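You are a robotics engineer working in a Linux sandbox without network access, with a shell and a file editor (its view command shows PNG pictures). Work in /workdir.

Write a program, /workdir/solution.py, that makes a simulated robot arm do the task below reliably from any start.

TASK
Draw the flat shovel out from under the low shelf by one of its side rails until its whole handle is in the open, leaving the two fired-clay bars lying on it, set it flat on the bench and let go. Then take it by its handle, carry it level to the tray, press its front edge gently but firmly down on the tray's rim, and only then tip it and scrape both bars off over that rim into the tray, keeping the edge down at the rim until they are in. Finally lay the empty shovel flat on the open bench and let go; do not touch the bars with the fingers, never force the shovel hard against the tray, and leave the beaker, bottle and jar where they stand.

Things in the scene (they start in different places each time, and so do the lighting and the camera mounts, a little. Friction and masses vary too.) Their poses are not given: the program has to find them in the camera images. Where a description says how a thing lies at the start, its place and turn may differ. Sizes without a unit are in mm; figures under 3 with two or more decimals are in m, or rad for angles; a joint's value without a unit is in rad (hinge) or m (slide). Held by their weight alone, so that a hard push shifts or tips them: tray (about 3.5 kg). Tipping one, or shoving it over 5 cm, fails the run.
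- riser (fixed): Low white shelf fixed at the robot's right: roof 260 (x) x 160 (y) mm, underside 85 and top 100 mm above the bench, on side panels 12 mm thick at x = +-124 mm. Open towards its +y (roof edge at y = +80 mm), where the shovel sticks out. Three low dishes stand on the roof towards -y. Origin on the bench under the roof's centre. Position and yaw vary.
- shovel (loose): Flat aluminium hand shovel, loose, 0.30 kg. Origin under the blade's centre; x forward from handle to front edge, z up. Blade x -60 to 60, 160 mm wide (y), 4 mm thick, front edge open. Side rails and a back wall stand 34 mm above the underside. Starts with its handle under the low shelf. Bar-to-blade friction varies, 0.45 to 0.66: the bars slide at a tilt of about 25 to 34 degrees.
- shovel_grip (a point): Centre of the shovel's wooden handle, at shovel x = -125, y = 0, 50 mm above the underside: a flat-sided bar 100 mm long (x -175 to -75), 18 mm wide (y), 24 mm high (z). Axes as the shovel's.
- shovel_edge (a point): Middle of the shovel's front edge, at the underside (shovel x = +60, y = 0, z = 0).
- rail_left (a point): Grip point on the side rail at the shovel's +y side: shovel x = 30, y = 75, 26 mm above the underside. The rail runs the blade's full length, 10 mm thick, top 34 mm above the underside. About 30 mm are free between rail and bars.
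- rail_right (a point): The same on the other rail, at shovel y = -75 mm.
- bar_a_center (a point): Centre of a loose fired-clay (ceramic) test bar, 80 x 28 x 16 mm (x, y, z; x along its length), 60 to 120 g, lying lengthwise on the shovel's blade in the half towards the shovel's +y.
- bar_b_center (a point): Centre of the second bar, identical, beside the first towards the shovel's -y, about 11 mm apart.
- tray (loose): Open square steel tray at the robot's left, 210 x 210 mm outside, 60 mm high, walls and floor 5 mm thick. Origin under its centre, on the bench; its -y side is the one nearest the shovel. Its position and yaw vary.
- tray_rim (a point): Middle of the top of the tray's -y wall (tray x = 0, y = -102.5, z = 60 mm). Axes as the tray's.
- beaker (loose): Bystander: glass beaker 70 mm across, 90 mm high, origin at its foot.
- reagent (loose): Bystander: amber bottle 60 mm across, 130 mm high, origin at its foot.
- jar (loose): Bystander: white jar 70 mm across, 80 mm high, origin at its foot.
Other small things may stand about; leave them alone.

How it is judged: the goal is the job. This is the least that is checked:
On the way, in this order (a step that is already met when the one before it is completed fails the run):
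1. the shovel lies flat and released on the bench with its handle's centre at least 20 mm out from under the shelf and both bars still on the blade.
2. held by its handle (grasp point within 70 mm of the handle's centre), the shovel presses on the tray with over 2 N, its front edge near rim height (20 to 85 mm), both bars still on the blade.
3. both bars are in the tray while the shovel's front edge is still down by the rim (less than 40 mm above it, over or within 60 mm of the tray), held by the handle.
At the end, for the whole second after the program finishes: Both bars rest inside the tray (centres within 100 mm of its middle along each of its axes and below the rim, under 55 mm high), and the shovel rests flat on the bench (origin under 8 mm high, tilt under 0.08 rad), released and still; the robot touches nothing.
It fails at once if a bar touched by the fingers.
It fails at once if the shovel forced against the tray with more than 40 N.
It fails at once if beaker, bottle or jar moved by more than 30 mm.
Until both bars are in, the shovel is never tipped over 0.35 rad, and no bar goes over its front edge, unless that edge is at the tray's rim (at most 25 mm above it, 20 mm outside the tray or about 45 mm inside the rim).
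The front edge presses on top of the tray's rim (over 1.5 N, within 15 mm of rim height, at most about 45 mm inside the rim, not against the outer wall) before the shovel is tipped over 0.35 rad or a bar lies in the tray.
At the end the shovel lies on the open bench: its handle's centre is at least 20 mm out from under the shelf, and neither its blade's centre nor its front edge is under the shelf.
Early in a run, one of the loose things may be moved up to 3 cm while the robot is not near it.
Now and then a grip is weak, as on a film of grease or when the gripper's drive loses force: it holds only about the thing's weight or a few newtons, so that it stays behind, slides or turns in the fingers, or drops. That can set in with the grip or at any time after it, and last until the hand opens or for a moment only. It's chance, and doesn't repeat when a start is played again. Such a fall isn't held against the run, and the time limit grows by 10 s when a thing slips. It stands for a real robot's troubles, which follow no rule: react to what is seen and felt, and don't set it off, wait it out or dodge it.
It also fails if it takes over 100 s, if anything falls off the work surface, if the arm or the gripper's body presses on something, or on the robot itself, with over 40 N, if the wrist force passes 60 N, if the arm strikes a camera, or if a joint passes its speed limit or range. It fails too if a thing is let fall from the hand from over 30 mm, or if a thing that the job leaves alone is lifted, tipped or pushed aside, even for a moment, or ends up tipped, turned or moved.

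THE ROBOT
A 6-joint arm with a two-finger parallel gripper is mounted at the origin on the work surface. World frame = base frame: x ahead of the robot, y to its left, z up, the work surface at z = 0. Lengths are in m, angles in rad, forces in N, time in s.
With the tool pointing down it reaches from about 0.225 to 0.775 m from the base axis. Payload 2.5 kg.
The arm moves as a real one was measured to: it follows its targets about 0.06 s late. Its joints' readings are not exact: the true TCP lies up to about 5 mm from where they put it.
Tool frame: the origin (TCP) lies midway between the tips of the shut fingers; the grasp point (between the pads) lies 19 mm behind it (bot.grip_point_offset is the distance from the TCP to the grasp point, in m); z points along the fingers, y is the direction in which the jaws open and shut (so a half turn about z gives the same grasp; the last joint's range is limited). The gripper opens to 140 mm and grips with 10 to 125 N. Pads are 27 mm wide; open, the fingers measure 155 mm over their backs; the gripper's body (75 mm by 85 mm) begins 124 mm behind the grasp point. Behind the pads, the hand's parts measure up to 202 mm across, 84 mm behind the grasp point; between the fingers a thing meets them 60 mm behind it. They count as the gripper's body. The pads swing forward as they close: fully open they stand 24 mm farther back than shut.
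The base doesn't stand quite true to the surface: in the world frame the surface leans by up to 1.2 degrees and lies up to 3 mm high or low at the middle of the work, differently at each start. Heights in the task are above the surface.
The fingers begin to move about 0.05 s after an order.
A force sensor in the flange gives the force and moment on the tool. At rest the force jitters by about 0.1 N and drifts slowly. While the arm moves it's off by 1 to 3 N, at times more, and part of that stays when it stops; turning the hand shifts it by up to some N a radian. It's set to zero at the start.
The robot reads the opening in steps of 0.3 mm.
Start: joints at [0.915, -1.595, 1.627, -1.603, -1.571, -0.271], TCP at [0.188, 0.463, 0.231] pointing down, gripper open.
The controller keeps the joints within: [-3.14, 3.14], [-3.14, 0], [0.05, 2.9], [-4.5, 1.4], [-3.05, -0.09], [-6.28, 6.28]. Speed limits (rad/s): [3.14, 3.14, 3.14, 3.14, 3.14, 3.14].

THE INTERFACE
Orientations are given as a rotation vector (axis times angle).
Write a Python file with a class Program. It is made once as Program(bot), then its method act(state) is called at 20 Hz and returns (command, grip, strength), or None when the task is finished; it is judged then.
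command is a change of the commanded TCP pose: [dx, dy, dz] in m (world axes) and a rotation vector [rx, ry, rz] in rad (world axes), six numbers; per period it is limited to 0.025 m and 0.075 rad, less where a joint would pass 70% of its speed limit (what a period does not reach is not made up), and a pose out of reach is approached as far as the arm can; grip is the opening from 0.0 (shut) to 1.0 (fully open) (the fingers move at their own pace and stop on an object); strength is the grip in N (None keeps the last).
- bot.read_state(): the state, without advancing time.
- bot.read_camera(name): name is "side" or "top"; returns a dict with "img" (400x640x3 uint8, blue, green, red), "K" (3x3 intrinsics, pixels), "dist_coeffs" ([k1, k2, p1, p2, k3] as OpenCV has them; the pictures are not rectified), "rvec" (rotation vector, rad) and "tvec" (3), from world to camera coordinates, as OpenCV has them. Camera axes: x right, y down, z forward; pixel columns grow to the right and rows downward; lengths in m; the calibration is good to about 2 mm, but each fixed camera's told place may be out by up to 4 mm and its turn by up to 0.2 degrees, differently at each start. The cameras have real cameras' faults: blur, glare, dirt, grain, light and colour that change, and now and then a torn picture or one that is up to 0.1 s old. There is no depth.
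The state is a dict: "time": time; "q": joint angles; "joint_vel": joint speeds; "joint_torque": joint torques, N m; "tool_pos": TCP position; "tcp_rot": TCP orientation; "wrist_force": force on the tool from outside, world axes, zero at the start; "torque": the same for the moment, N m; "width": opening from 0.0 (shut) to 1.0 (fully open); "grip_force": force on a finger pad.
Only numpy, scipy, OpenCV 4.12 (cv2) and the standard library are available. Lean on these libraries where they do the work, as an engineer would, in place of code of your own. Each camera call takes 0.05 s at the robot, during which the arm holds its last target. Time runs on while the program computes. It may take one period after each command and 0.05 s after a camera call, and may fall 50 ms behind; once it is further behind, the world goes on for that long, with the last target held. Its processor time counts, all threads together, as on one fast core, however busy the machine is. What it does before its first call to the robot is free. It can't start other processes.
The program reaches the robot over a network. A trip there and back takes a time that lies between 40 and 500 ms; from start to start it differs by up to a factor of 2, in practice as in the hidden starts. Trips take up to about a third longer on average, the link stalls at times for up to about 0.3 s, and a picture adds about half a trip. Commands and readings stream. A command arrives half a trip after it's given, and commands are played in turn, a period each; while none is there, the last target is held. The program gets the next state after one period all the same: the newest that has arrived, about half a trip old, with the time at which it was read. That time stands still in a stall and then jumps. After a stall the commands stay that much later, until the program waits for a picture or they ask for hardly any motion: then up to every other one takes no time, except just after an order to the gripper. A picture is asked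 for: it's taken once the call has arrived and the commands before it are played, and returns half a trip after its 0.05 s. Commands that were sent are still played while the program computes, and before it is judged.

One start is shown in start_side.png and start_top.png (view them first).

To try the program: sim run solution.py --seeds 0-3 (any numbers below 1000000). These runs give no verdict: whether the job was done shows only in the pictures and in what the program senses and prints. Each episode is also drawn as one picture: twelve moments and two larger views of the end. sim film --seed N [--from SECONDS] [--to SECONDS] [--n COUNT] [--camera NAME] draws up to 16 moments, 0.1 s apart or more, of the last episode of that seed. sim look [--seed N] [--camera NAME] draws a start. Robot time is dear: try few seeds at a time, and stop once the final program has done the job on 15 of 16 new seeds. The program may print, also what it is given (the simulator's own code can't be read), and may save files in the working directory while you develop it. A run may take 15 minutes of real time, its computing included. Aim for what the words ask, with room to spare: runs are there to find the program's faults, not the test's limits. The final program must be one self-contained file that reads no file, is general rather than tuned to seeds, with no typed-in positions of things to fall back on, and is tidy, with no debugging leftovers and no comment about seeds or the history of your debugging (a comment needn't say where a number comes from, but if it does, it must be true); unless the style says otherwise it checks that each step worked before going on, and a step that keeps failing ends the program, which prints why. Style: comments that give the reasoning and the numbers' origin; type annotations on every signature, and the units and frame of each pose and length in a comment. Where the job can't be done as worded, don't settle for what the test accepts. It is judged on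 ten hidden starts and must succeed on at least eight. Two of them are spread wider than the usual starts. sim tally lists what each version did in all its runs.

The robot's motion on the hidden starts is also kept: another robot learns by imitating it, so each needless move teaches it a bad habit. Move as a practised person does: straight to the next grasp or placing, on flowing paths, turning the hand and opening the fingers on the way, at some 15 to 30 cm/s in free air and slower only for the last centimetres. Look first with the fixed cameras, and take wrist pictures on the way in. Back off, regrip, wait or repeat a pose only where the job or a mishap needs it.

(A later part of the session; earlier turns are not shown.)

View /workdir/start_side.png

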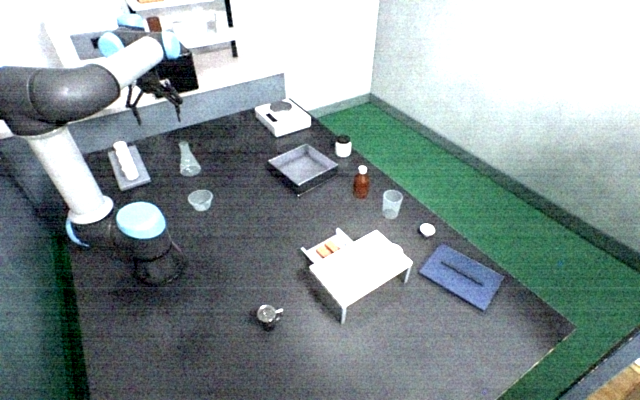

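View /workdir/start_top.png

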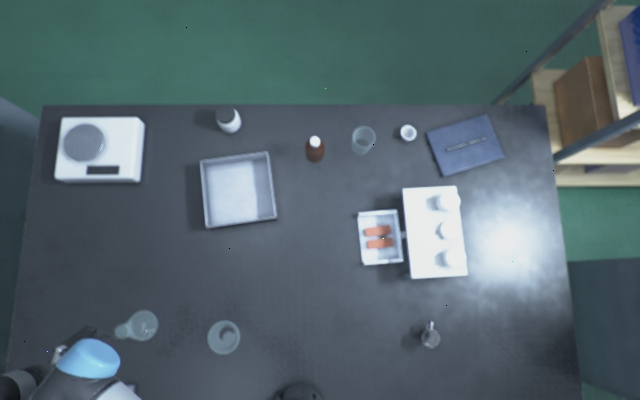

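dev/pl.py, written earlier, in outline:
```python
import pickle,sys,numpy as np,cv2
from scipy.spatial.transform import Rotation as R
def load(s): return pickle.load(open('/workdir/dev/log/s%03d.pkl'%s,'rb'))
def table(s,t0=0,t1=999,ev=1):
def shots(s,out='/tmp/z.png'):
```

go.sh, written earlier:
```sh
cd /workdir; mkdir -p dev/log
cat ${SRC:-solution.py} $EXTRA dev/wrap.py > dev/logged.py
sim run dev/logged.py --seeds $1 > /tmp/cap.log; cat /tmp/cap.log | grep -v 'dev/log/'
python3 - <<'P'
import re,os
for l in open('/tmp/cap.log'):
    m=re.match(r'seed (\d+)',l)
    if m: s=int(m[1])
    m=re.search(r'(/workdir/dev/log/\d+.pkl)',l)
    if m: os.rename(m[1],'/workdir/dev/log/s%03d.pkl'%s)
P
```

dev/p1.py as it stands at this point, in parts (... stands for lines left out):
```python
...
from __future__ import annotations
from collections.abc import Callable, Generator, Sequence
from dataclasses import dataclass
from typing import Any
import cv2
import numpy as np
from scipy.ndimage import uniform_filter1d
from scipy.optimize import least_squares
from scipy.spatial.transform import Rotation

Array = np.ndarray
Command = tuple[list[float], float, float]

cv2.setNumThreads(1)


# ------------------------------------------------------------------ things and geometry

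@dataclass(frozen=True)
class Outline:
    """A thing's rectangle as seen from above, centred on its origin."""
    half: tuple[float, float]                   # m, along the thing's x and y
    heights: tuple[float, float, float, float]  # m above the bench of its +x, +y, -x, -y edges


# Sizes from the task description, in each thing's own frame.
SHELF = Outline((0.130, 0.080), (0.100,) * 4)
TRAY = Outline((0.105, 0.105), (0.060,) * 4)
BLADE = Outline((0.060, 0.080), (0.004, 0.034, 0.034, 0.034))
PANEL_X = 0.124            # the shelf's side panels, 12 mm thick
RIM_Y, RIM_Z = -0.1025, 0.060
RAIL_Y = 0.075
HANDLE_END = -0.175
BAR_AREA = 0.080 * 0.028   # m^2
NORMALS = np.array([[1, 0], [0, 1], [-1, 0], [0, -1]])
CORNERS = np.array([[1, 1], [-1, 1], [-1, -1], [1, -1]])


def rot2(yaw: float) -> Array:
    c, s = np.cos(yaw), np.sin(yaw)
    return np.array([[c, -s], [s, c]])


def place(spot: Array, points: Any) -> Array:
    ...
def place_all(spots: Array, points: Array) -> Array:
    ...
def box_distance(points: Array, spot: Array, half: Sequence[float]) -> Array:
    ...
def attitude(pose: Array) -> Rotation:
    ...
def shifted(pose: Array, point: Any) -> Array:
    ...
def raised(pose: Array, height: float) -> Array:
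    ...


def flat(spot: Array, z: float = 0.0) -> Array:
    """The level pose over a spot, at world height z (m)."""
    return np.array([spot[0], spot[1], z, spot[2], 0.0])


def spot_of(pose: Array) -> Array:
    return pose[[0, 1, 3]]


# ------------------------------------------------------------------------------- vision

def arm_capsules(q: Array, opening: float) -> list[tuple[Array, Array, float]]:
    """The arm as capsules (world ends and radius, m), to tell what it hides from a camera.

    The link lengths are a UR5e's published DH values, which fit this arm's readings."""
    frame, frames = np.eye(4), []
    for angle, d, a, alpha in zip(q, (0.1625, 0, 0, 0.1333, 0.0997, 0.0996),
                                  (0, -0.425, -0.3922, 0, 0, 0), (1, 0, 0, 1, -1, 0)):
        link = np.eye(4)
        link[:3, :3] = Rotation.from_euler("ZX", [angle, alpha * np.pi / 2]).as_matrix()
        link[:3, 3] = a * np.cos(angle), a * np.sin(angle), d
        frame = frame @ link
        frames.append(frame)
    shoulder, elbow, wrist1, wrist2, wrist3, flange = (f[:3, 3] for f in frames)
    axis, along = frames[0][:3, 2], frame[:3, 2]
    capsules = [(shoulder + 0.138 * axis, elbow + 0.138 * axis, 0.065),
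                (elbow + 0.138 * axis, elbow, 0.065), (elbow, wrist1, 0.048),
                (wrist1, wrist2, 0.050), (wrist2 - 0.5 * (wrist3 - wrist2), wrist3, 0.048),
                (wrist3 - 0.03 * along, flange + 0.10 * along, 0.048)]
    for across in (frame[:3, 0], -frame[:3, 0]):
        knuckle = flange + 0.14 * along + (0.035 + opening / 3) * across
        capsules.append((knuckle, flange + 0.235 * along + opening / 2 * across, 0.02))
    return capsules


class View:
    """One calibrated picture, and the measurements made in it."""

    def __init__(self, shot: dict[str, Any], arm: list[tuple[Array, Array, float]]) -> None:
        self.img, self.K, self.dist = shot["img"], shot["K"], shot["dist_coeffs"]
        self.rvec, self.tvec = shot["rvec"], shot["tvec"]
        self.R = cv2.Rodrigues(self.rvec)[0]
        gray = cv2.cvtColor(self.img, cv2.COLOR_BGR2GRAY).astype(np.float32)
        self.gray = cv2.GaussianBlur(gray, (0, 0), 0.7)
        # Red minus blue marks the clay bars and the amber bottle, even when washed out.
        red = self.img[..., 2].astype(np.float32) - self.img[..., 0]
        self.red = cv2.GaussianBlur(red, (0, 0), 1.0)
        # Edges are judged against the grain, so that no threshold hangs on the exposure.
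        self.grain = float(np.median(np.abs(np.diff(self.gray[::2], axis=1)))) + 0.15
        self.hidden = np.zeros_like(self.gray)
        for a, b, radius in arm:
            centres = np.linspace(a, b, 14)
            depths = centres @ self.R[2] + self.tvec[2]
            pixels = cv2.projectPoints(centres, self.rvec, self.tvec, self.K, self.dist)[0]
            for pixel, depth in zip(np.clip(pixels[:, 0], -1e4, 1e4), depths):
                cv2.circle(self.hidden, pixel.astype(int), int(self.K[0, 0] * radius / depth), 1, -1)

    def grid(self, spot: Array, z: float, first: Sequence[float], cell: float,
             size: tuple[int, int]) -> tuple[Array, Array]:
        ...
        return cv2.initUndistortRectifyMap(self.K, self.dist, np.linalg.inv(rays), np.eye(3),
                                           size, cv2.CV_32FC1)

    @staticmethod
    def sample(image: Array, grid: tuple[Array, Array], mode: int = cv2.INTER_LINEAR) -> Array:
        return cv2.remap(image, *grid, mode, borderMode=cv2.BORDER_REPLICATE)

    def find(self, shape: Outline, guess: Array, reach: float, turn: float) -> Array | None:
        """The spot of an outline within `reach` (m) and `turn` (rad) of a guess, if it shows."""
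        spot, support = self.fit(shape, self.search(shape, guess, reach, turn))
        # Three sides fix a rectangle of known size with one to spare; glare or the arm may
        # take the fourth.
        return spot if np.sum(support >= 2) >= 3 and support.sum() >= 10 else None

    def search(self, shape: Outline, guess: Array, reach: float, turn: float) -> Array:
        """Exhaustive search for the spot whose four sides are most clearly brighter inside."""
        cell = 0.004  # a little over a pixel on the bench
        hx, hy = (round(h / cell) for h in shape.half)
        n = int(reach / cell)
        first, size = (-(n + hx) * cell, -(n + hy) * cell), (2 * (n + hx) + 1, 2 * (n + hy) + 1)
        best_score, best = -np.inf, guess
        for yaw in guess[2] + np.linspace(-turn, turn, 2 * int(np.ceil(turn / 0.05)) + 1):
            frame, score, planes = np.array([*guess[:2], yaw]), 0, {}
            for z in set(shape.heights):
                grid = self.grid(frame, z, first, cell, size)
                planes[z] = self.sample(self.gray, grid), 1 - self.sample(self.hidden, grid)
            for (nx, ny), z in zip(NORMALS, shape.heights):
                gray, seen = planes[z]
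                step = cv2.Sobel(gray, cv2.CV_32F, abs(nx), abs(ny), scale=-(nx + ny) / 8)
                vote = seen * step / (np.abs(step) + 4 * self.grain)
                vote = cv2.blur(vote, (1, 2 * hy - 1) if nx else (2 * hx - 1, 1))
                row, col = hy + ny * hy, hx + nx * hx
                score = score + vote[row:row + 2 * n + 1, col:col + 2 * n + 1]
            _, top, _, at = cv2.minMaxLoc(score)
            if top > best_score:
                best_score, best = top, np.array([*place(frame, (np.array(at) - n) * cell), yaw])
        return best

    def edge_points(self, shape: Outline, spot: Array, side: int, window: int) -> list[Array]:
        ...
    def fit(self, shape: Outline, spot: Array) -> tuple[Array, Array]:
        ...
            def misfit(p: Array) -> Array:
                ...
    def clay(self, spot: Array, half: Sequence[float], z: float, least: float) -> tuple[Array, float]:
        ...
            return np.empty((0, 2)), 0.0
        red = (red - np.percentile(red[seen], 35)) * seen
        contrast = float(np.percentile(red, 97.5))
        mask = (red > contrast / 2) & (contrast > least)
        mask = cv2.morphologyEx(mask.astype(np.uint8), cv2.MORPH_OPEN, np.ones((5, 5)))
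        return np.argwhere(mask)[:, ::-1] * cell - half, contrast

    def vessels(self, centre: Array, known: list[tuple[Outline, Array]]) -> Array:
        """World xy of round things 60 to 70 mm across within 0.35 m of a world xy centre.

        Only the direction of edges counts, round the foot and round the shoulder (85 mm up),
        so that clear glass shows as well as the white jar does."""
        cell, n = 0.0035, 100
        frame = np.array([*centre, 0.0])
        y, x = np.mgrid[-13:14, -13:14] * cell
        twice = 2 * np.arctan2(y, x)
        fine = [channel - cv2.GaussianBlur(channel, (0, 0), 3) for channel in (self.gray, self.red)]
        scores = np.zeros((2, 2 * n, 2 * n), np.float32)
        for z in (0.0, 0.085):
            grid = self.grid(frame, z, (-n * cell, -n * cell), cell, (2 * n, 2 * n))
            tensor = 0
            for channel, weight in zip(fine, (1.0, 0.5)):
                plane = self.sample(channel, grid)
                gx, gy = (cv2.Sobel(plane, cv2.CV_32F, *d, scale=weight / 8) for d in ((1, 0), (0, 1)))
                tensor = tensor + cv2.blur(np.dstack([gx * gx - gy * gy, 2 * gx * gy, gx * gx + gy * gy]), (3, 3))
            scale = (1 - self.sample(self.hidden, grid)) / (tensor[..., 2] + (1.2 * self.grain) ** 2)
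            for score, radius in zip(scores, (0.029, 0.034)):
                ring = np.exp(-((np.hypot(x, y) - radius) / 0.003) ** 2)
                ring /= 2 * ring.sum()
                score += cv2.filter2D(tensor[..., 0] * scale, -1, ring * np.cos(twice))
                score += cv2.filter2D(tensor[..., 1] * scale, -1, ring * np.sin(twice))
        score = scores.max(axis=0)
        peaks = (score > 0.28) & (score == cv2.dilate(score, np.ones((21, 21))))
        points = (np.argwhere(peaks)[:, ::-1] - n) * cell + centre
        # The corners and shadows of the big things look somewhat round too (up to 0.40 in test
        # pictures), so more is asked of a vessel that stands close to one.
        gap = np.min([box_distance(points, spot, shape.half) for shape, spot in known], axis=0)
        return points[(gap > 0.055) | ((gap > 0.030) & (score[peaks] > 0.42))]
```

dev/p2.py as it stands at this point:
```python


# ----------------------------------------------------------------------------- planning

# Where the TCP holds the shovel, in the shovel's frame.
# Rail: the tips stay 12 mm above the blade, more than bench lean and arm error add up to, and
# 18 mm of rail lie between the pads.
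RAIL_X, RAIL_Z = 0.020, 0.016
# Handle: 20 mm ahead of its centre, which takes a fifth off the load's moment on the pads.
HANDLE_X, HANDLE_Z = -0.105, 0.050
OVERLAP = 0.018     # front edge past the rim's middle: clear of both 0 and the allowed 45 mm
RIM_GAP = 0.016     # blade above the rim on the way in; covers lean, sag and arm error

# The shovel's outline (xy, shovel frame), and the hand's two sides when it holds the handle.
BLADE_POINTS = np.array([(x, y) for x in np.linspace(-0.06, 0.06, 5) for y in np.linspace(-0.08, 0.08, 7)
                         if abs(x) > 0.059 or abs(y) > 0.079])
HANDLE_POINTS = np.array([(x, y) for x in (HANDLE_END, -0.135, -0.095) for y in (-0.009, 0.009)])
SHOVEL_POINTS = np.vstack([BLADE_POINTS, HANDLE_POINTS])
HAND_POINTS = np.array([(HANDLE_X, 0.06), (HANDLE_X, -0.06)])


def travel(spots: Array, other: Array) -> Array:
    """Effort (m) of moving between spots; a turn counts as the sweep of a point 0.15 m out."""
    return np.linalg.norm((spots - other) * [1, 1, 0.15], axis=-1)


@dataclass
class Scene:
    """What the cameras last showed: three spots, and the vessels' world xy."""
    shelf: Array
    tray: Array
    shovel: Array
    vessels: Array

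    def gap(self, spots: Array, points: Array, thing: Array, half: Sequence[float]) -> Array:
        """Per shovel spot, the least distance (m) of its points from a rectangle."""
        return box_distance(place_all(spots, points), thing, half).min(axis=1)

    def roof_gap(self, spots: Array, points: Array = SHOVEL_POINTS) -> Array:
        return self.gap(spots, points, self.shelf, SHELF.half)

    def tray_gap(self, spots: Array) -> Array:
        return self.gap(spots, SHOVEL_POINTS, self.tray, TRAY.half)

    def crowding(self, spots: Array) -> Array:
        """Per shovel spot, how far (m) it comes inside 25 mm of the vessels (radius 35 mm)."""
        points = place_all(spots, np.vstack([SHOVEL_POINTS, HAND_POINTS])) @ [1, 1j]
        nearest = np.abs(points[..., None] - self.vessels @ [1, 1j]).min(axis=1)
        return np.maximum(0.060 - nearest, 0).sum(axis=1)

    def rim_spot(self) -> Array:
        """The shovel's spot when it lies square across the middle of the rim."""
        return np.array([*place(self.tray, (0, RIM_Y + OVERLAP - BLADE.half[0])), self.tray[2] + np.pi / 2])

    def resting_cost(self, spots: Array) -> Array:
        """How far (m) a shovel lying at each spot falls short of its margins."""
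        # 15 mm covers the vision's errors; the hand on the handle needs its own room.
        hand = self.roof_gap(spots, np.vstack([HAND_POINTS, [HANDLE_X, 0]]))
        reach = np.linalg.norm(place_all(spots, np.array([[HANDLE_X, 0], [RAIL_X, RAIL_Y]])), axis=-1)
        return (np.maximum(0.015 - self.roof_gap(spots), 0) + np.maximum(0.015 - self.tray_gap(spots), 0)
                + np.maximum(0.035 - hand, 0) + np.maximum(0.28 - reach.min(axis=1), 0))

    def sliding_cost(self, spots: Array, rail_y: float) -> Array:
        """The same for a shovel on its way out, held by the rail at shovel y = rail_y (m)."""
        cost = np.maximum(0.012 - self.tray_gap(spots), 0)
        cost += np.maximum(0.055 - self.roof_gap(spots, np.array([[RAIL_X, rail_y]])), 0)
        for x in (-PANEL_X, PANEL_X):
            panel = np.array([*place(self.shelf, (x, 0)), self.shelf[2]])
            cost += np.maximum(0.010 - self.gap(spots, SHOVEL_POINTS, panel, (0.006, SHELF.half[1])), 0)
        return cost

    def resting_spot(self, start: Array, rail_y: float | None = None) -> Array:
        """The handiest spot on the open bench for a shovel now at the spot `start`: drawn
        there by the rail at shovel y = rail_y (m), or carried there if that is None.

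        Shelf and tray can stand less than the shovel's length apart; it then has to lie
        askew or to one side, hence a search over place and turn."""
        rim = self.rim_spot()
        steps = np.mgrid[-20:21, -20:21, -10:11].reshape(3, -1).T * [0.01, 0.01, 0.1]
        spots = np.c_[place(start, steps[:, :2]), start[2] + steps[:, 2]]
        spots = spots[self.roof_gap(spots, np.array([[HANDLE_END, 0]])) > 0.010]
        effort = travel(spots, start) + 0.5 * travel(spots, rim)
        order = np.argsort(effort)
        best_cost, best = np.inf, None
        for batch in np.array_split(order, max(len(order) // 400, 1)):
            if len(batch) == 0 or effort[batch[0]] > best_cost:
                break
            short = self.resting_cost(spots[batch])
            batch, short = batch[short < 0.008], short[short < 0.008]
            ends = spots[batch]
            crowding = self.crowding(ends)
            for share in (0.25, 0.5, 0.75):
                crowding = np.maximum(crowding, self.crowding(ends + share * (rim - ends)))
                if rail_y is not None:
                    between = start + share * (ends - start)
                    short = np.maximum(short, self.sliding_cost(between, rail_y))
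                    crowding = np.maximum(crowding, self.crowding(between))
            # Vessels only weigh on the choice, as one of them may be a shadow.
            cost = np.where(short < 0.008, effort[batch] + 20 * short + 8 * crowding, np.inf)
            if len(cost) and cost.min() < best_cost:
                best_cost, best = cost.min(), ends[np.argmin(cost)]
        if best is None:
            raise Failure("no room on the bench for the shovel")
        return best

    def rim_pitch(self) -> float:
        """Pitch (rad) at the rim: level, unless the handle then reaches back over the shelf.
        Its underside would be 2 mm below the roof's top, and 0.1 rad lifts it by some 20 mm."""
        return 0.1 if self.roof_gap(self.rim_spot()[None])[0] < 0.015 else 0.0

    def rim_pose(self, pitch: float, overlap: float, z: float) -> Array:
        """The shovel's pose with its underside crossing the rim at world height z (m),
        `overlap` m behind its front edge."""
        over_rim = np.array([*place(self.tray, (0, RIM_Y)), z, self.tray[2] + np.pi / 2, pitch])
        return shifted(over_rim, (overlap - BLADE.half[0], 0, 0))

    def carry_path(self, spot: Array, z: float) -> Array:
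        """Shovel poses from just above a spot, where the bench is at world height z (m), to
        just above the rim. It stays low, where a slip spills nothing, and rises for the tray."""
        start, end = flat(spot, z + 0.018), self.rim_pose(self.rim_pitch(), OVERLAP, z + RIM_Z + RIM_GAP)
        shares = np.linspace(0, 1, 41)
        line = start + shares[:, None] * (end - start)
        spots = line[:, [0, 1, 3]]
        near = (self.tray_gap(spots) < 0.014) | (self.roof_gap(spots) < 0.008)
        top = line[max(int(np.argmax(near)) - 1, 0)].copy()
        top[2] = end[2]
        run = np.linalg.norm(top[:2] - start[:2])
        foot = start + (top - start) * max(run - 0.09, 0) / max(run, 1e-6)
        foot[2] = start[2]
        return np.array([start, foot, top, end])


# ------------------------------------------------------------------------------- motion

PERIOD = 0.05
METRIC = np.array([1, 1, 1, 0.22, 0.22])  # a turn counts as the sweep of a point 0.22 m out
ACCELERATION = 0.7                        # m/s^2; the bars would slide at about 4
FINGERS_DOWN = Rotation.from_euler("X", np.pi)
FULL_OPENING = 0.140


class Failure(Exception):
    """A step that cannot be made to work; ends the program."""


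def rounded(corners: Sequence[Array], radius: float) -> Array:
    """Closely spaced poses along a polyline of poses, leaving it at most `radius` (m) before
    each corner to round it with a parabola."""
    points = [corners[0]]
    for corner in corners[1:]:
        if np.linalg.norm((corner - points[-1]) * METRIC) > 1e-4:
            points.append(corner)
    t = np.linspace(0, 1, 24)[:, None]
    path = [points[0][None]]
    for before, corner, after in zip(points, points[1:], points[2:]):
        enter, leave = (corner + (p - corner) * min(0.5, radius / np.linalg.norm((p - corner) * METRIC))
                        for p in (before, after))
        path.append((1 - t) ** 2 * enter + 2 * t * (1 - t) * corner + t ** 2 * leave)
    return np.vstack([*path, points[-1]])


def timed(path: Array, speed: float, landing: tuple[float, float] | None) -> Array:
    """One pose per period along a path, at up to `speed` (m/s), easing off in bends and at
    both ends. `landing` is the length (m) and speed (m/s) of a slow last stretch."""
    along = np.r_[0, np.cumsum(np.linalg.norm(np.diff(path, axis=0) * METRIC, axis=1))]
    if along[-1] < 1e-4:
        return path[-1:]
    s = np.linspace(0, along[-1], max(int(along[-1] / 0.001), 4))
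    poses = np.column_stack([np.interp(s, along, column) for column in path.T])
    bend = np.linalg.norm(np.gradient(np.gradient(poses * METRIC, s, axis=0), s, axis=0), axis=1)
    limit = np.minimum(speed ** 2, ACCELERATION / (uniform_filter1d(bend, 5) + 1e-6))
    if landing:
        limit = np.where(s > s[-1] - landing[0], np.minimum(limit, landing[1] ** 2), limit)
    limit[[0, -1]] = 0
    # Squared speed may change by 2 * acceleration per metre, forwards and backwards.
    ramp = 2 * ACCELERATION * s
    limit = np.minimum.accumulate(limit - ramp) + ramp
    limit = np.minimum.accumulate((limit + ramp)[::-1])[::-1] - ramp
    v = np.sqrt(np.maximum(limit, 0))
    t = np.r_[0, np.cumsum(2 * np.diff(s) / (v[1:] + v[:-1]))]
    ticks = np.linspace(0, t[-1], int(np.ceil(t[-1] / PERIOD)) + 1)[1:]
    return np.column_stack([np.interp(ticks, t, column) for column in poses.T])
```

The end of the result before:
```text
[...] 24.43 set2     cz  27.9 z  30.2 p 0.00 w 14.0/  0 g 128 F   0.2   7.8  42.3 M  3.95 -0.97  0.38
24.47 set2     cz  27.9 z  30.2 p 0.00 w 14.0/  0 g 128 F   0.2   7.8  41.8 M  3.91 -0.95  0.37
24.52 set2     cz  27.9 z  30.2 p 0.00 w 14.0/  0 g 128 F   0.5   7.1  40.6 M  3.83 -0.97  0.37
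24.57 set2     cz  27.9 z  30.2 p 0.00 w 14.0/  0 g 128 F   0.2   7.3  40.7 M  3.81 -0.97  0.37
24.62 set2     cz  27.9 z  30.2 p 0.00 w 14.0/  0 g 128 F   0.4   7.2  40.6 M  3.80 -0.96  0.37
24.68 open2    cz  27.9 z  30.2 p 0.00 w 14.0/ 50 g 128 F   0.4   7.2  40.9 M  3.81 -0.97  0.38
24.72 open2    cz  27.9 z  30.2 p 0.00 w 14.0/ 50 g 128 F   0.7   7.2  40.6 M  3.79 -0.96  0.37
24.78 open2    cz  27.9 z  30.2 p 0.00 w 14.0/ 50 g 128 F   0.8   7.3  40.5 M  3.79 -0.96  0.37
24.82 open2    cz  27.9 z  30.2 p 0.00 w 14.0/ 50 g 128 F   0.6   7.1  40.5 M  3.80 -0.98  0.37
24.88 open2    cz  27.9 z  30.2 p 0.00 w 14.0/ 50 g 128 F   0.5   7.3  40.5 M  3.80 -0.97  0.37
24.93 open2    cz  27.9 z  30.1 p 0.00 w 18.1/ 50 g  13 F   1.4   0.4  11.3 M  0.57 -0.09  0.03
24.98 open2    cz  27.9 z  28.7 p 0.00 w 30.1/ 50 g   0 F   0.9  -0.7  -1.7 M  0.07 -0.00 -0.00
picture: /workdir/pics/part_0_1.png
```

```bash
cd /workdir; python3 - <<'E'
s=open('dev/p1.py').read()
s=s.replace('''    def find(self, shape: Outline, guess: Array, reach: float, turn: float) -> Array | None:
        """The spot of an outline within `reach` (m) and `turn` (rad) of a guess, if it shows."""
        spot, support = self.fit(shape, self.search(shape, guess, reach, turn))''','''    def find(self, shape: Outline, guess: Array, reach: float, turn: float,
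             taken: Sequence[Placed] = ()) -> Array | None:
        """The spot of an outline within `reach` (m) and `turn` (rad) of a guessed spot, if it
        shows. Its middle is not sought on things that have `taken` their place."""
        spot, support = self.fit(shape, self.search(shape, guess, reach, turn, taken))''')
s=s.replace('''    def search(self, shape: Outline, guess: Array, reach: float, turn: float) -> Array:
''','''    def search(self, shape: Outline, guess: Array, reach: float, turn: float,
               taken: Sequence[Placed]) -> Array:
''')
s=s.replace('''        best_score, best = -np.inf, guess
''','''        offsets = np.stack(np.meshgrid(*[np.arange(-n, n + 1) * cell] * 2), axis=-1)
        best_score, best = -np.inf, guess
''')
s=s.replace('''            _, top, _, at = cv2.minMaxLoc(score)
            if top > best_score:
                best_score, best = top, np.array([*place(frame, (np.array(at) - n) * cell), yaw])
''','''            middles = place(frame, offsets)
            for other, spot in taken:
                score[box_distance(middles, spot, other.half) < 0.015] = -4
            _, top, _, (col, row) = cv2.minMaxLoc(score)
            if top > best_score:
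                best_score, best = top, np.array([*middles[row, col], yaw])
''')
s=s.replace('known: list[tuple[Outline, Array]]','known: Sequence[Placed]')
s=s.replace('''# Sizes from the task''','''Placed = tuple[Outline, Array]  # a thing's outline and its spot

# Sizes from the task''')
s=s.replace('''        self.R = cv2.Rodrigues(self.rvec)[0]
''','''        self.R = cv2.Rodrigues(self.rvec)[0]
        self.eye = -self.R.T @ self.tvec  # the camera's place, m, world
''')
s=s.replace("RIM_Y, RIM_Z = -0.1025, 0.060","RIM_Y, RIM_Z = -0.100, 0.060  # the rim's inner corner, on which a tipped blade bears")
s=s.replace("CORNERS = np.array([[1, 1], [-1, 1], [-1, -1], [1, -1]])\n","")
s=s.replace('''Command = tuple[list[float], float, float]
''','''Command = tuple[list[float], float, float]
Steps = Generator[Command, None, Any]      # yields one command per period
Capsule = tuple[Array, Array, float]       # two ends (world) and a radius, m
''').replace("list[tuple[Array, Array, float]]","list[Capsule]")
s=s.replace('''cv2.setNumThreads(1)
''','''cv2.setNumThreads(1)


class Failure(Exception):
    """A step that cannot be made to work; ends the program."""
''')
s=s.replace('''def spot_of(pose: Array) -> Array:
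    return pose[[0, 1, 3]]''','''def spot_of(pose: Array) -> Array:
    """The spot under a pose."""
    return pose[..., [0, 1, 3]]''')
open('dev/p1.py','w').write(s)

s=open('dev/p2.py').read()
s=s.replace('''class Failure(Exception):
    """A step that cannot be made to work; ends the program."""


''','')
s=s.replace('''OVERLAP = 0.018     # front edge past the rim's middle: clear of both 0 and the allowed 45 mm
RIM_GAP = 0.016     # blade above the rim on the way in; covers lean, sag and arm error
''','''EDGE = np.array([BLADE.half[0], 0, 0])  # the front edge's middle
OVERLAP = 0.018     # m, front edge past the rim: well clear of both 0 and the allowed 45 mm
SKIM = 0.010        # m, blade above the bench when carried; lean takes up to 6 mm of it
RIM_GAP = 0.020     # m, blade above the rim on the way in; covers lean, sag and arm error
''')
s=s.replace('''    def rim_spot(self)''','''    def handle_is_out(self) -> bool:
        """Whether the whole shovel is clear of the shelf, with room for the hand on its handle."""
        spots = self.shovel[None]
        return self.roof_gap(spots)[0] > 0.004 and self.roof_gap(spots, HAND_POINTS)[0] > 0.020

    def rim_spot(self)''')
s=s.replace("HAND_POINTS = np.array([(HANDLE_X, 0.06), (HANDLE_X, -0.06)])","HAND_POINTS = np.array([(HANDLE_X, y) for y in (-0.06, 0, 0.06)])")
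s=s.replace("self.roof_gap(spots, np.vstack([HAND_POINTS, [HANDLE_X, 0]]))","self.roof_gap(spots, HAND_POINTS)")
s=s.replace("flat(spot, z + 0.018)","flat(spot, z + SKIM)").replace("spots = line[:, [0, 1, 3]]","spots = spot_of(line)")
a=s.index("    t = np.linspace(0, 1, 24)");b=s.index("def timed")
s=s[:a]+'''    t = np.linspace(0, 1, 24)[1:, None]
    path = [points[0]]
    for before, corner, after in zip(points, points[1:], points[2:]):
        enter, leave = (corner + (p - corner) * min(0.5, radius / np.linalg.norm((p - corner) * METRIC))
                        for p in (before, after))
        path.extend(path[-1] + t * (enter - path[-1]))
        path.extend((1 - t) ** 2 * enter + 2 * t * (1 - t) * corner + t ** 2 * leave)
    path.extend(path[-1] + t * (points[-1] - path[-1]))
    return np.array(path)


'''+s[b:]
s=s.replace("landing: tuple[float, float] | None) -> Array","landing: tuple[float, float] | None = None) -> Array")
s=s.replace("uniform_filter1d(bend, 5)","uniform_filter1d(bend, 9)")
open('dev/p2.py','w').write(s)
E
cat > dev/p3.py <<'E'


# ------------------------------------------------------------------------------ the job

ATTEMPTS = 7                  # grasps in all; two do when nothing slips
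RAIL_OPENING = 0.032          # m: 11 mm to the rail, and as much from the finger's back to the bars
HANDLE_OPENING = 0.050        # m
RAIL_GRIP, HANDLE_GRIP = 80.0, 125.0  # N; the load hangs 0.1 m ahead of the pads on the handle
LOOSE_GRIP = 10.0             # N: bears the shovel's weight but lets it turn and slide
CLEAR_Z = 0.082               # m, fingertips over the handle's top (62 mm) with room to spare
TIP = 0.72                    # rad, 41 degrees; the bars slide at 34 at the latest
PRESS = 5.0                   # N on the rim
# Measured on this arm with the shovel in hand:
PRESS_LEVER = 0.125           # m, wrist moment per newton on the rim
TIP_MOMENT = 3.4              # N m per sin(pitch), from the weight of hand and shovel
EDGE_STIFFNESS = 3000.0       # N/m, at the front edge, mostly the pads' twist


class Program:
    """Runs the job as one generator of commands, with the newest state in `self.state`."""

    def __init__(self, bot: Any) -> None:
        self.bot = bot
        # The TCP in the shovel's frame (m) when the handle is held.
        self.handle = np.array([HANDLE_X, 0, HANDLE_Z - bot.grip_point_offset])
        self.state: dict[str, Any] = {}
        self.target = np.zeros(5)         # the commanded TCP pose
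        self.opening = FULL_OPENING       # m, commanded
        self.strength = RAIL_GRIP         # N, commanded
        self.held_width = 0.0             # m, the opening read when the grip took hold
        self.tare = np.zeros(3)           # N, world: the empty hand's force before the grasp
        self.tare_moment = 0.0            # N m: its pitch moment
        self.clay_level = 0.0             # grey levels: the bars' colour contrast at the start
        self.tipped = False
        self.view: View
        self.scene: Scene
        self.script = self.run()

    def act(self, state: dict[str, Any]) -> Command | None:
        self.state = state
        try:
            return next(self.script, None)
        except Failure as why:
            print(f"stopped at {state['time']:.1f} s: {why}")
            return None

    def note(self, text: str) -> None:
        print(f"{self.state['time']:.1f} s: {text}")

    # -------------------------------------------------------------- feeling

    def measured(self) -> Array:
        """The TCP's pose as last read."""
        yaw, pitch, _ = (Rotation.from_rotvec(self.state["tcp_rot"]) * FINGERS_DOWN).as_euler("ZYX")
        return np.r_[self.state["tool_pos"], yaw, pitch]

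    def width(self) -> float:
        """The opening as last read, m."""
        return self.state["width"] * FULL_OPENING

    def force(self) -> Array:
        """Force (N, world) on the hand since it was last empty."""
        return self.state["wrist_force"] - self.tare

    def moment(self) -> float:
        """Wrist moment (N m) about the hand's pitch axis; the load ahead makes it positive."""
        yaw = self.measured()[3]
        return float(self.state["torque"] @ [-np.sin(yaw), np.cos(yaw), 0]) - self.tare_moment

    def struck(self) -> bool:
        """More force than the load (5 N) and the sensor's errors account for."""
        return bool(np.linalg.norm(self.force()) > 18)

    def grip_failing(self) -> bool:
        """A sound grip keeps its force to 5 % and its width to a step or two of the reading."""
        return (self.state["grip_force"] < 0.75 * self.strength
                or abs(self.width() - self.held_width) > 0.0015)

    def hand_empty(self) -> bool:
        return self.width() < 0.5 * self.held_width

    def grip_or_path_trouble(self) -> bool:
        return self.grip_failing() or self.struck()

    # -------------------------------------------------------------- moving

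    def step(self, pose: Array) -> Command:
        """The command that takes the TCP's target to a pose."""
        turn = (attitude(pose) * attitude(self.target).inv()).as_rotvec()
        shift = pose[:3] - self.target[:3]
        self.target = pose
        return [*shift, *turn], self.opening / FULL_OPENING, self.strength

    def hold(self, seconds: float, until: Callable[[], bool] = lambda: False) -> Steps:
        """Stay put; returns whether `until` came true in time."""
        for _ in range(round(seconds / PERIOD)):
            if until():
                return True
            yield self.step(self.target)
        return until()

    def play(self, poses: Array, stop: Callable[[], bool] = lambda: False) -> Steps:
        """Command one TCP pose per period; returns False if `stop` cut it short."""
        for pose in poses:
            if stop():
                return False
            yield self.step(pose)
        return True

    def reach(self, goal: Array, opening: float) -> Steps:
        """Take the empty hand to a TCP pose, over the shovel rather than through it, setting
        the opening (m) on the way. Returns False if it ran into something."""
        start = self.target
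        corners = [start, goal]
        if np.linalg.norm(goal[:2] - start[:2]) > 0.004:
            corners[1:1] = [raised(pose, max(CLEAR_Z - pose[2], 0)) for pose in (start, goal)]
        landing = (0.02, 0.07) if goal[2] < CLEAR_Z else None
        for pose in timed(rounded(corners, 0.035), 0.25, landing):
            if pose[2] > 0.045:  # above the rails and the bars
                self.opening = opening
            if landing and self.measured()[2] < 0.07 and self.force()[2] > 12:
                yield self.step(raised(self.measured(), 0.003))
                return False
            yield self.step(pose)
        return True

    def sink(self, floor: float, lead: Callable[[float], float], done: Callable[[], bool]) -> Steps:
        """Lower the TCP until `done`, but not below world height `floor` (m).

        What is felt arrives late, so the target is never further below the last height read
        than lead(that height), in m. That bounds the force whatever the network does."""
        first = self.target[2]
        for _ in range(round(8 / PERIOD)):
            z = self.state["tool_pos"][2]
            if done():
                return True
            if z < floor + 0.001:
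                break
            room = lead(z)
            lowest = max(min(z, first) - room, floor, self.target[2] - room / 5)
            yield self.step(raised(self.target, min(lowest - self.target[2], 0)))
        return False

    def grip(self, strength: float, thickness: float) -> Steps:
        """Shut the fingers, and check that they hold something of that thickness (m) firmly.
        While they shut, the tray is looked at again."""
        self.opening, self.strength = 0.0, strength
        yield from self.hold(0.15)
        self.look()
        self.track_tray()
        firm = yield from self.hold(0.8, lambda: self.state["grip_force"] > 0.85 * strength)
        self.held_width = self.width()
        # The pads give: the reading is some 4 mm under the true thickness.
        return firm and -0.007 < self.held_width - thickness < 0.002

    def release(self, opening: float) -> Steps:
        """Open to a width (m); the picture taken meanwhile gives the fingers their time."""
        self.opening = opening
        yield from self.hold(0.15)
        self.look()
        if not (yield from self.hold(1.5, lambda: self.width() > opening - 0.006)):
            raise Failure("the gripper does not open")

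    def set_down(self, bench: float) -> Steps:
        """Lower the shovel until the bench bears it, at a TCP height of about `bench` (m, world).
        With the grip loosened it settles flat however it hung, and cannot be forced."""
        if self.hand_empty():
            return False
        self.strength = LOOSE_GRIP
        return (yield from self.sink(bench - 0.012, lambda z: np.clip((z - bench) / 2, 0.002, 0.012),
                                     lambda: self.force()[2] > 3 and self.measured()[2] < bench + 0.015
                                     or self.struck()))

    # -------------------------------------------------------------- seeing

    def look(self) -> View:
        """A new picture from the top camera, which alone sees into blade and tray."""
        shot = self.bot.read_camera("top")
        self.state = self.bot.read_state()
        self.view = View(shot, arm_capsules(self.state["q"], self.width()))
        return self.view

    def locate(self, shape: Outline, expected: Array, reach: float, turn: float,
               taken: Sequence[Placed] = ()) -> Array | None:
        """A thing's spot in the newest picture (arguments as View.find). As a picture may be
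        torn, a spot over 8 mm from the expected one has to show in a second picture too."""
        for _ in range(3):
            spot = self.view.find(shape, expected, reach, turn, taken)
            if spot is None or travel(spot, expected) < 0.008:
                return spot
            expected = spot
            self.look()
        return None

    def track_tray(self) -> None:
        """Keep up with the tray, which may be nudged; while it is hidden, the last spot stands."""
        spot = self.locate(TRAY, self.scene.tray, 0.05, 0.25)
        if spot is not None:
            self.scene.tray = spot

    def track_shovel(self, expected: Array) -> bool:
        """Find the shovel as far from an expected spot as a slip can leave it."""
        scene = self.scene
        spot = self.locate(BLADE, expected, 0.14, 0.6, [(SHELF, scene.shelf), (TRAY, scene.tray)])
        if spot is not None:
            scene.shovel = spot
        return spot is not None

    def viewpoint(self, spot: Array, margin: float) -> Array:
        """A TCP pose near a shovel's spot from which the wrist, 0.5 m up, hides a place `margin`
        (m) off the blade's front corner on the robot's side, rather than the blade."""
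        eye = self.view.eye
        hidden = place(spot, np.array(BLADE.half) + margin)
        return flat(np.array([*(hidden + (eye[:2] - hidden) * 0.5 / eye[2]), spot[2]]), 0.095)

    def find_shovel(self, expected: Array, next_stop: Array | None = None) -> Steps:
        """Find the shovel near an expected spot. If the arm is in the way, try again from the
        TCP pose it is bound for anyway, if any, and only then step aside."""
        if self.track_shovel(expected):
            return
        stops = [self.viewpoint(expected, margin) for margin in (0.03, 0.10, 0.10)]
        for stop in stops if next_stop is None else [next_stop, *stops]:
            yield from self.reach(stop, self.opening)
            self.look()
            if self.track_shovel(expected):
                return
        raise Failure("the shovel is not to be seen")

    def bars_in(self, spot: Array, half: Sequence[float]) -> Array:
        """Clay cells (see View.clay) at the bars' height within a rectangle at a spot."""
        return self.view.clay(spot, half, 0.020, max(0.25 * self.clay_level, 12))[0]

    def survey(self) -> None:
        """Find everything from the start pose, where the arm hides nothing."""
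        for _ in range(4):
            view = self.look()
            # The shelf is at the robot's right and the tray at its left, each somewhere in the
            # arm's reach and within 45 degrees of facing the other.
            shelf = view.find(SHELF, np.array([0.5, -0.35, 0]), 0.30, 0.75)
            tray = view.find(TRAY, np.array([0.5, 0.28, 0]), 0.28, 0.75)
            if shelf is None or tray is None:
                continue
            known = [(SHELF, shelf), (TRAY, tray)]
            mouth = np.array([*place(shelf, (0, SHELF.half[1] + BLADE.half[0])), shelf[2] + np.pi / 2])
            shovel = view.find(BLADE, mouth, 0.08, 0.5, known)
            if shovel is not None:
                vessels = view.vessels((shelf[:2] + tray[:2]) / 2, [*known, (BLADE, shovel)])
                self.scene = Scene(shelf, tray, shovel, vessels)
                self.clay_level = view.clay(shovel, BLADE_INSIDE, 0.020, 0)[1]
                return
        raise Failure("shelf, tray and shovel are not all to be seen")

    # -------------------------------------------------------------- the steps

    def take_tare(self) -> None:
        """Zero the wrist sensor; the hand has to be empty and at rest."""
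        self.tare = self.state["wrist_force"]
        self.tare_moment += self.moment()

    def choose_rail(self) -> float:
        """Shovel y (m) of the rail to hold: the one on the robot's side, away from the vessels,
        unless a bar leaves the finger under 27 mm there and the other has more."""
        across = self.bars_in(self.scene.shovel, BLADE_INSIDE)[:, 1]
        if len(across) and across.max() > max(RAIL_Y - 0.005 - 0.027, -across.min()):
            return -RAIL_Y
        return RAIL_Y

    def draw_out(self) -> Steps:
        """Draw the shovel out by a rail, set it down, let go, and see where it lies."""
        scene = self.scene
        rail = np.array([RAIL_X, self.choose_rail(), RAIL_Z])
        grasp = shifted(flat(scene.shovel), rail)
        self.take_tare()
        expected, next_stop = scene.shovel, None
        if not (yield from self.reach(grasp, RAIL_OPENING)):
            self.note("a finger came down on the shovel")
        elif not (yield from self.grip(RAIL_GRIP, 0.010)):
            self.note("no firm hold on the rail")
        else:
            rest = scene.resting_spot(scene.shovel, rail[1])
            # 4 mm up: the bench may rise by 3 mm on the way, and the arm is stiff.
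            corners = [flat(scene.shovel), flat(scene.shovel, 0.004), flat(rest, 0.004)]
            path = shifted(rounded(corners, 0.01), rail)
            if (yield from self.play(timed(path, 0.18), self.grip_or_path_trouble)):
                next_stop = raised(shifted(flat(rest), self.handle), CLEAR_Z - self.handle[2])
            else:
                self.note("the rail slipped or the shovel caught")
            yield from self.set_down(RAIL_Z)
            expected = spot_of(shifted(self.target, -rail))
        yield from self.release(RAIL_OPENING - 0.004)
        yield from self.find_shovel(expected, next_stop)

    def carry(self, path: Array) -> Steps:
        """Carry the loaded shovel along shovel poses. Returns its moment (N m) as it hangs
        free, or None if it slipped or struck something before its edge was over the rim."""
        moments: list[float] = []
        lift_off = self.target[2] + 0.006

        def trouble() -> bool:
            here = self.measured()
            if here[2] > lift_off:
                moments.append(self.moment())
            edge = shifted(here, EDGE - self.handle)
            if box_distance(edge[:2], self.scene.tray, TRAY.half) < -0.006:
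                return self.struck()  # from here on the rim bears a shovel that slips
            # The load gives over 0.3 N m; hardly any is left once it has turned in the fingers.
            return self.grip_or_path_trouble() or len(moments) >= 6 and np.mean(moments[-6:]) < 0.10

        start = shifted(self.target, -self.handle)
        poses = timed(shifted(rounded([start, *path], 0.025), self.handle), 0.22)
        if not (yield from self.play(poses, trouble)):
            return None
        if (yield from self.hold(0.0, trouble)):
            return None
        return float(np.median(moments)) if moments else self.moment()

    def rim_force(self, free_moment: float) -> float:
        """Force (N) of the rim on the blade, from the fall in wrist moment below that of the
        level shovel hanging free (N m). The force reading itself drifts too much as the hand turns."""
        pitch = self.measured()[4]
        return (free_moment * np.cos(pitch) - TIP_MOMENT * np.sin(pitch) - self.moment()) / PRESS_LEVER

    def press(self, free_moment: float) -> Steps:
        """Lower the edge onto the rim until it presses. Returns the world height (m) at which
        the blade does so, or None if the rim is not there."""
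        rim = self.target[2] - RIM_GAP  # TCP height at which the rim is expected
        forces: list[float] = []

        def pressing() -> bool:
            forces.append(self.rim_force(free_moment))
            return len(forces) > 1 and min(forces[-2:]) > PRESS - 1 or self.struck() or self.hand_empty()

        if (yield from self.sink(rim - 0.014, lambda z: np.clip((z - rim) / 2, 0.003, 0.007), pressing)):
            return None if self.hand_empty() else RIM_Z + self.measured()[2] - rim
        # A shovel that has turned in the fingers lies on the rim with its own weight alone.
        return RIM_Z if np.mean(forces[-4:]) > 1.8 else None

    def tip(self, rim_z: float, free_moment: float) -> Steps:
        """Tip the shovel about the rim (world height rim_z, m), holding the edge down on it.
        Returns False if the shovel was lost or jammed."""
        scene = self.scene
        pitches = np.linspace(scene.rim_pitch(), TIP, 40)
        arc = shifted(np.array([scene.rim_pose(pitch, OVERLAP, rim_z) for pitch in pitches]), self.handle)
        poses = timed(arc, 0.12)
        # At the highest friction a bar needs 0.4 s to slide the blade's length.
        poses = np.vstack([poses, np.repeat(poses[-1:], round(0.5 / PERIOD), axis=0)])
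        depth = 0.0
        for pose in poses:
            if self.hand_empty() or np.linalg.norm(self.force()) > 28:
                return False
            # Integral control, slow enough (0.7 s) to be stable over the network.
            depth += (PRESS - self.rim_force(free_moment)) / EDGE_STIFFNESS * PERIOD / 0.7
            depth = float(np.clip(depth, -0.005, 0.005))
            yield self.step(shifted(pose, (0, 0, -depth)))
        return True

    def put_away(self, rim_z: float) -> Steps:
        """From the rim (world height rim_z, m): scrape the blade back over it, which sheds a
        bar still leaning on the edge, then level the shovel and lay it on the open bench."""
        scene = self.scene
        bench = rim_z - RIM_Z
        _, foot, top, over = path = scene.carry_path(scene.resting_spot(scene.rim_spot()), bench)
        edge = shifted(self.target, EDGE - self.handle)
        scraped = shifted(edge, (0.004 - OVERLAP, 0, 0))
        # Level it with the edge still over the rim, which would catch it if the grip gave.
        level = np.r_[scraped[:2], rim_z + 0.012, scraped[3], over[4]]
        top[2] -= RIM_GAP - 0.012
        corners = [edge, scraped, level, *shifted(np.array([top, foot, path[0]]), EDGE)]
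        poses = timed(shifted(rounded(corners, 0.02), self.handle - EDGE), 0.25)
        yield from self.play(poses, lambda: self.hand_empty() or np.linalg.norm(self.force()) > 28)
        return (yield from self.set_down(bench + self.handle[2]))

    def back_off(self, spot: Array) -> Steps:
        """After a slip: bring the shovel straight down, backing towards the spot it came from
        as far as needed to clear the tray and the shelf."""
        if self.hand_empty():
            return
        scene = self.scene
        here = shifted(self.target, -self.handle)
        line = np.linspace(here, flat(spot, here[2]), 30)
        clear = (scene.tray_gap(spot_of(line)) > 0.012) & (scene.roof_gap(spot_of(line)) > 0.008)
        free = line[np.argmax(clear) if clear.any() else -1]
        yield from self.play(timed(shifted(np.array([here, free]), self.handle), 0.15))
        yield from self.set_down(self.handle[2])

    def deliver(self) -> Steps:
        """Take the handle, empty the shovel into the tray, lay it down and let go. Returns
        whether it was felt to go through to the end."""
        scene = self.scene
        laid = False
        self.take_tare()
        if not (yield from self.reach(shifted(flat(scene.shovel), self.handle), HANDLE_OPENING)):
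            self.note("a finger came down on the handle")
        elif not (yield from self.grip(HANDLE_GRIP, 0.018)):
            self.note("no firm hold on the handle")
        else:
            free_moment = yield from self.carry(scene.carry_path(scene.shovel, 0.0))
            rim_z = None if free_moment is None else (yield from self.press(free_moment))
            if rim_z is None:
                self.note("the shovel slipped, caught or missed the rim")
                yield from self.back_off(scene.shovel)
            else:
                self.tipped = yield from self.tip(rim_z, free_moment)
                if not self.hand_empty():
                    laid = (yield from self.put_away(rim_z)) and self.tipped
        yield from self.release(HANDLE_OPENING)
        return laid

    def bars_delivered(self) -> bool:
        return len(self.bars_in(self.scene.tray, TRAY_INSIDE)) * 0.002 ** 2 > 1.2 * BAR_AREA

    def run(self) -> Steps:
        self.target = self.measured()
        self.survey()
        scene = self.scene
        # Look again from close by: things may have been moved while the arm was far off.
        near = self.viewpoint(scene.shovel, 0.015)
        approach = near + (self.target - near) * [0.25, 0.25, 0.6, 0.1, 0]
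        self.opening = RAIL_OPENING
        yield from self.play(timed(rounded([self.target, approach, near], 0.2), 0.3))
        self.look()
        yield from self.find_shovel(scene.shovel)

        for _ in range(ATTEMPTS):
            if not scene.handle_is_out():
                yield from self.draw_out()
                continue
            laid = yield from self.deliver()
            if laid:
                self.note(f'bars {self.bars_delivered()}')
                yield from self.reach(raised(self.target, CLEAR_Z - self.target[2]), HANDLE_OPENING)
                return
            yield from self.find_shovel(spot_of(shifted(self.target, -self.handle)))
        raise Failure("too many attempts")
E
sed -i 's/^BAR_AREA = .*/&\nBLADE_INSIDE, TRAY_INSIDE = (0.056, 0.068), (0.098, 0.098)  # half sizes within the walls/' dev/p1.py
cat dev/p1.py dev/p2.py dev/p3.py > dev/draft.py;  SRC=dev/draft.py bash dev/go.sh 18-20; cd dev;  python3 -c "
from pl import *
plot([18,19,20])"
```

View /tmp/p.png

```text
seed 18: ran (18.99 s, 0.14 s of it while the program computed)
  peaks (forces smoothed over 0.04 s; joint_speed as a share of its limit): {'wrist_N': 25.16, 'joint_speed': 0.3}
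  printed:
    17.0 s: bars True
seed 19: ran (18.56 s, 0.14 s of it while the program computed)
  peaks (forces smoothed over 0.04 s; joint_speed as a share of its limit): {'wrist_N': 22.53, 'joint_speed': 0.31}
  printed:
    16.6 s: bars True
seed 20: ran (19.23 s, 0.15 s of it while the program computed)
  peaks (forces smoothed over 0.04 s; joint_speed as a share of its limit): {'wrist_N': 23.58, 'joint_speed': 0.35}
  printed:
    17.2 s: bars True
seed 18 drawn, picture: /workdir/pics/film_33_18.png
seed 19 drawn, picture: /workdir/pics/film_33_19.png
seed 20 drawn, picture: /workdir/pics/film_33_20.png
3 run
```

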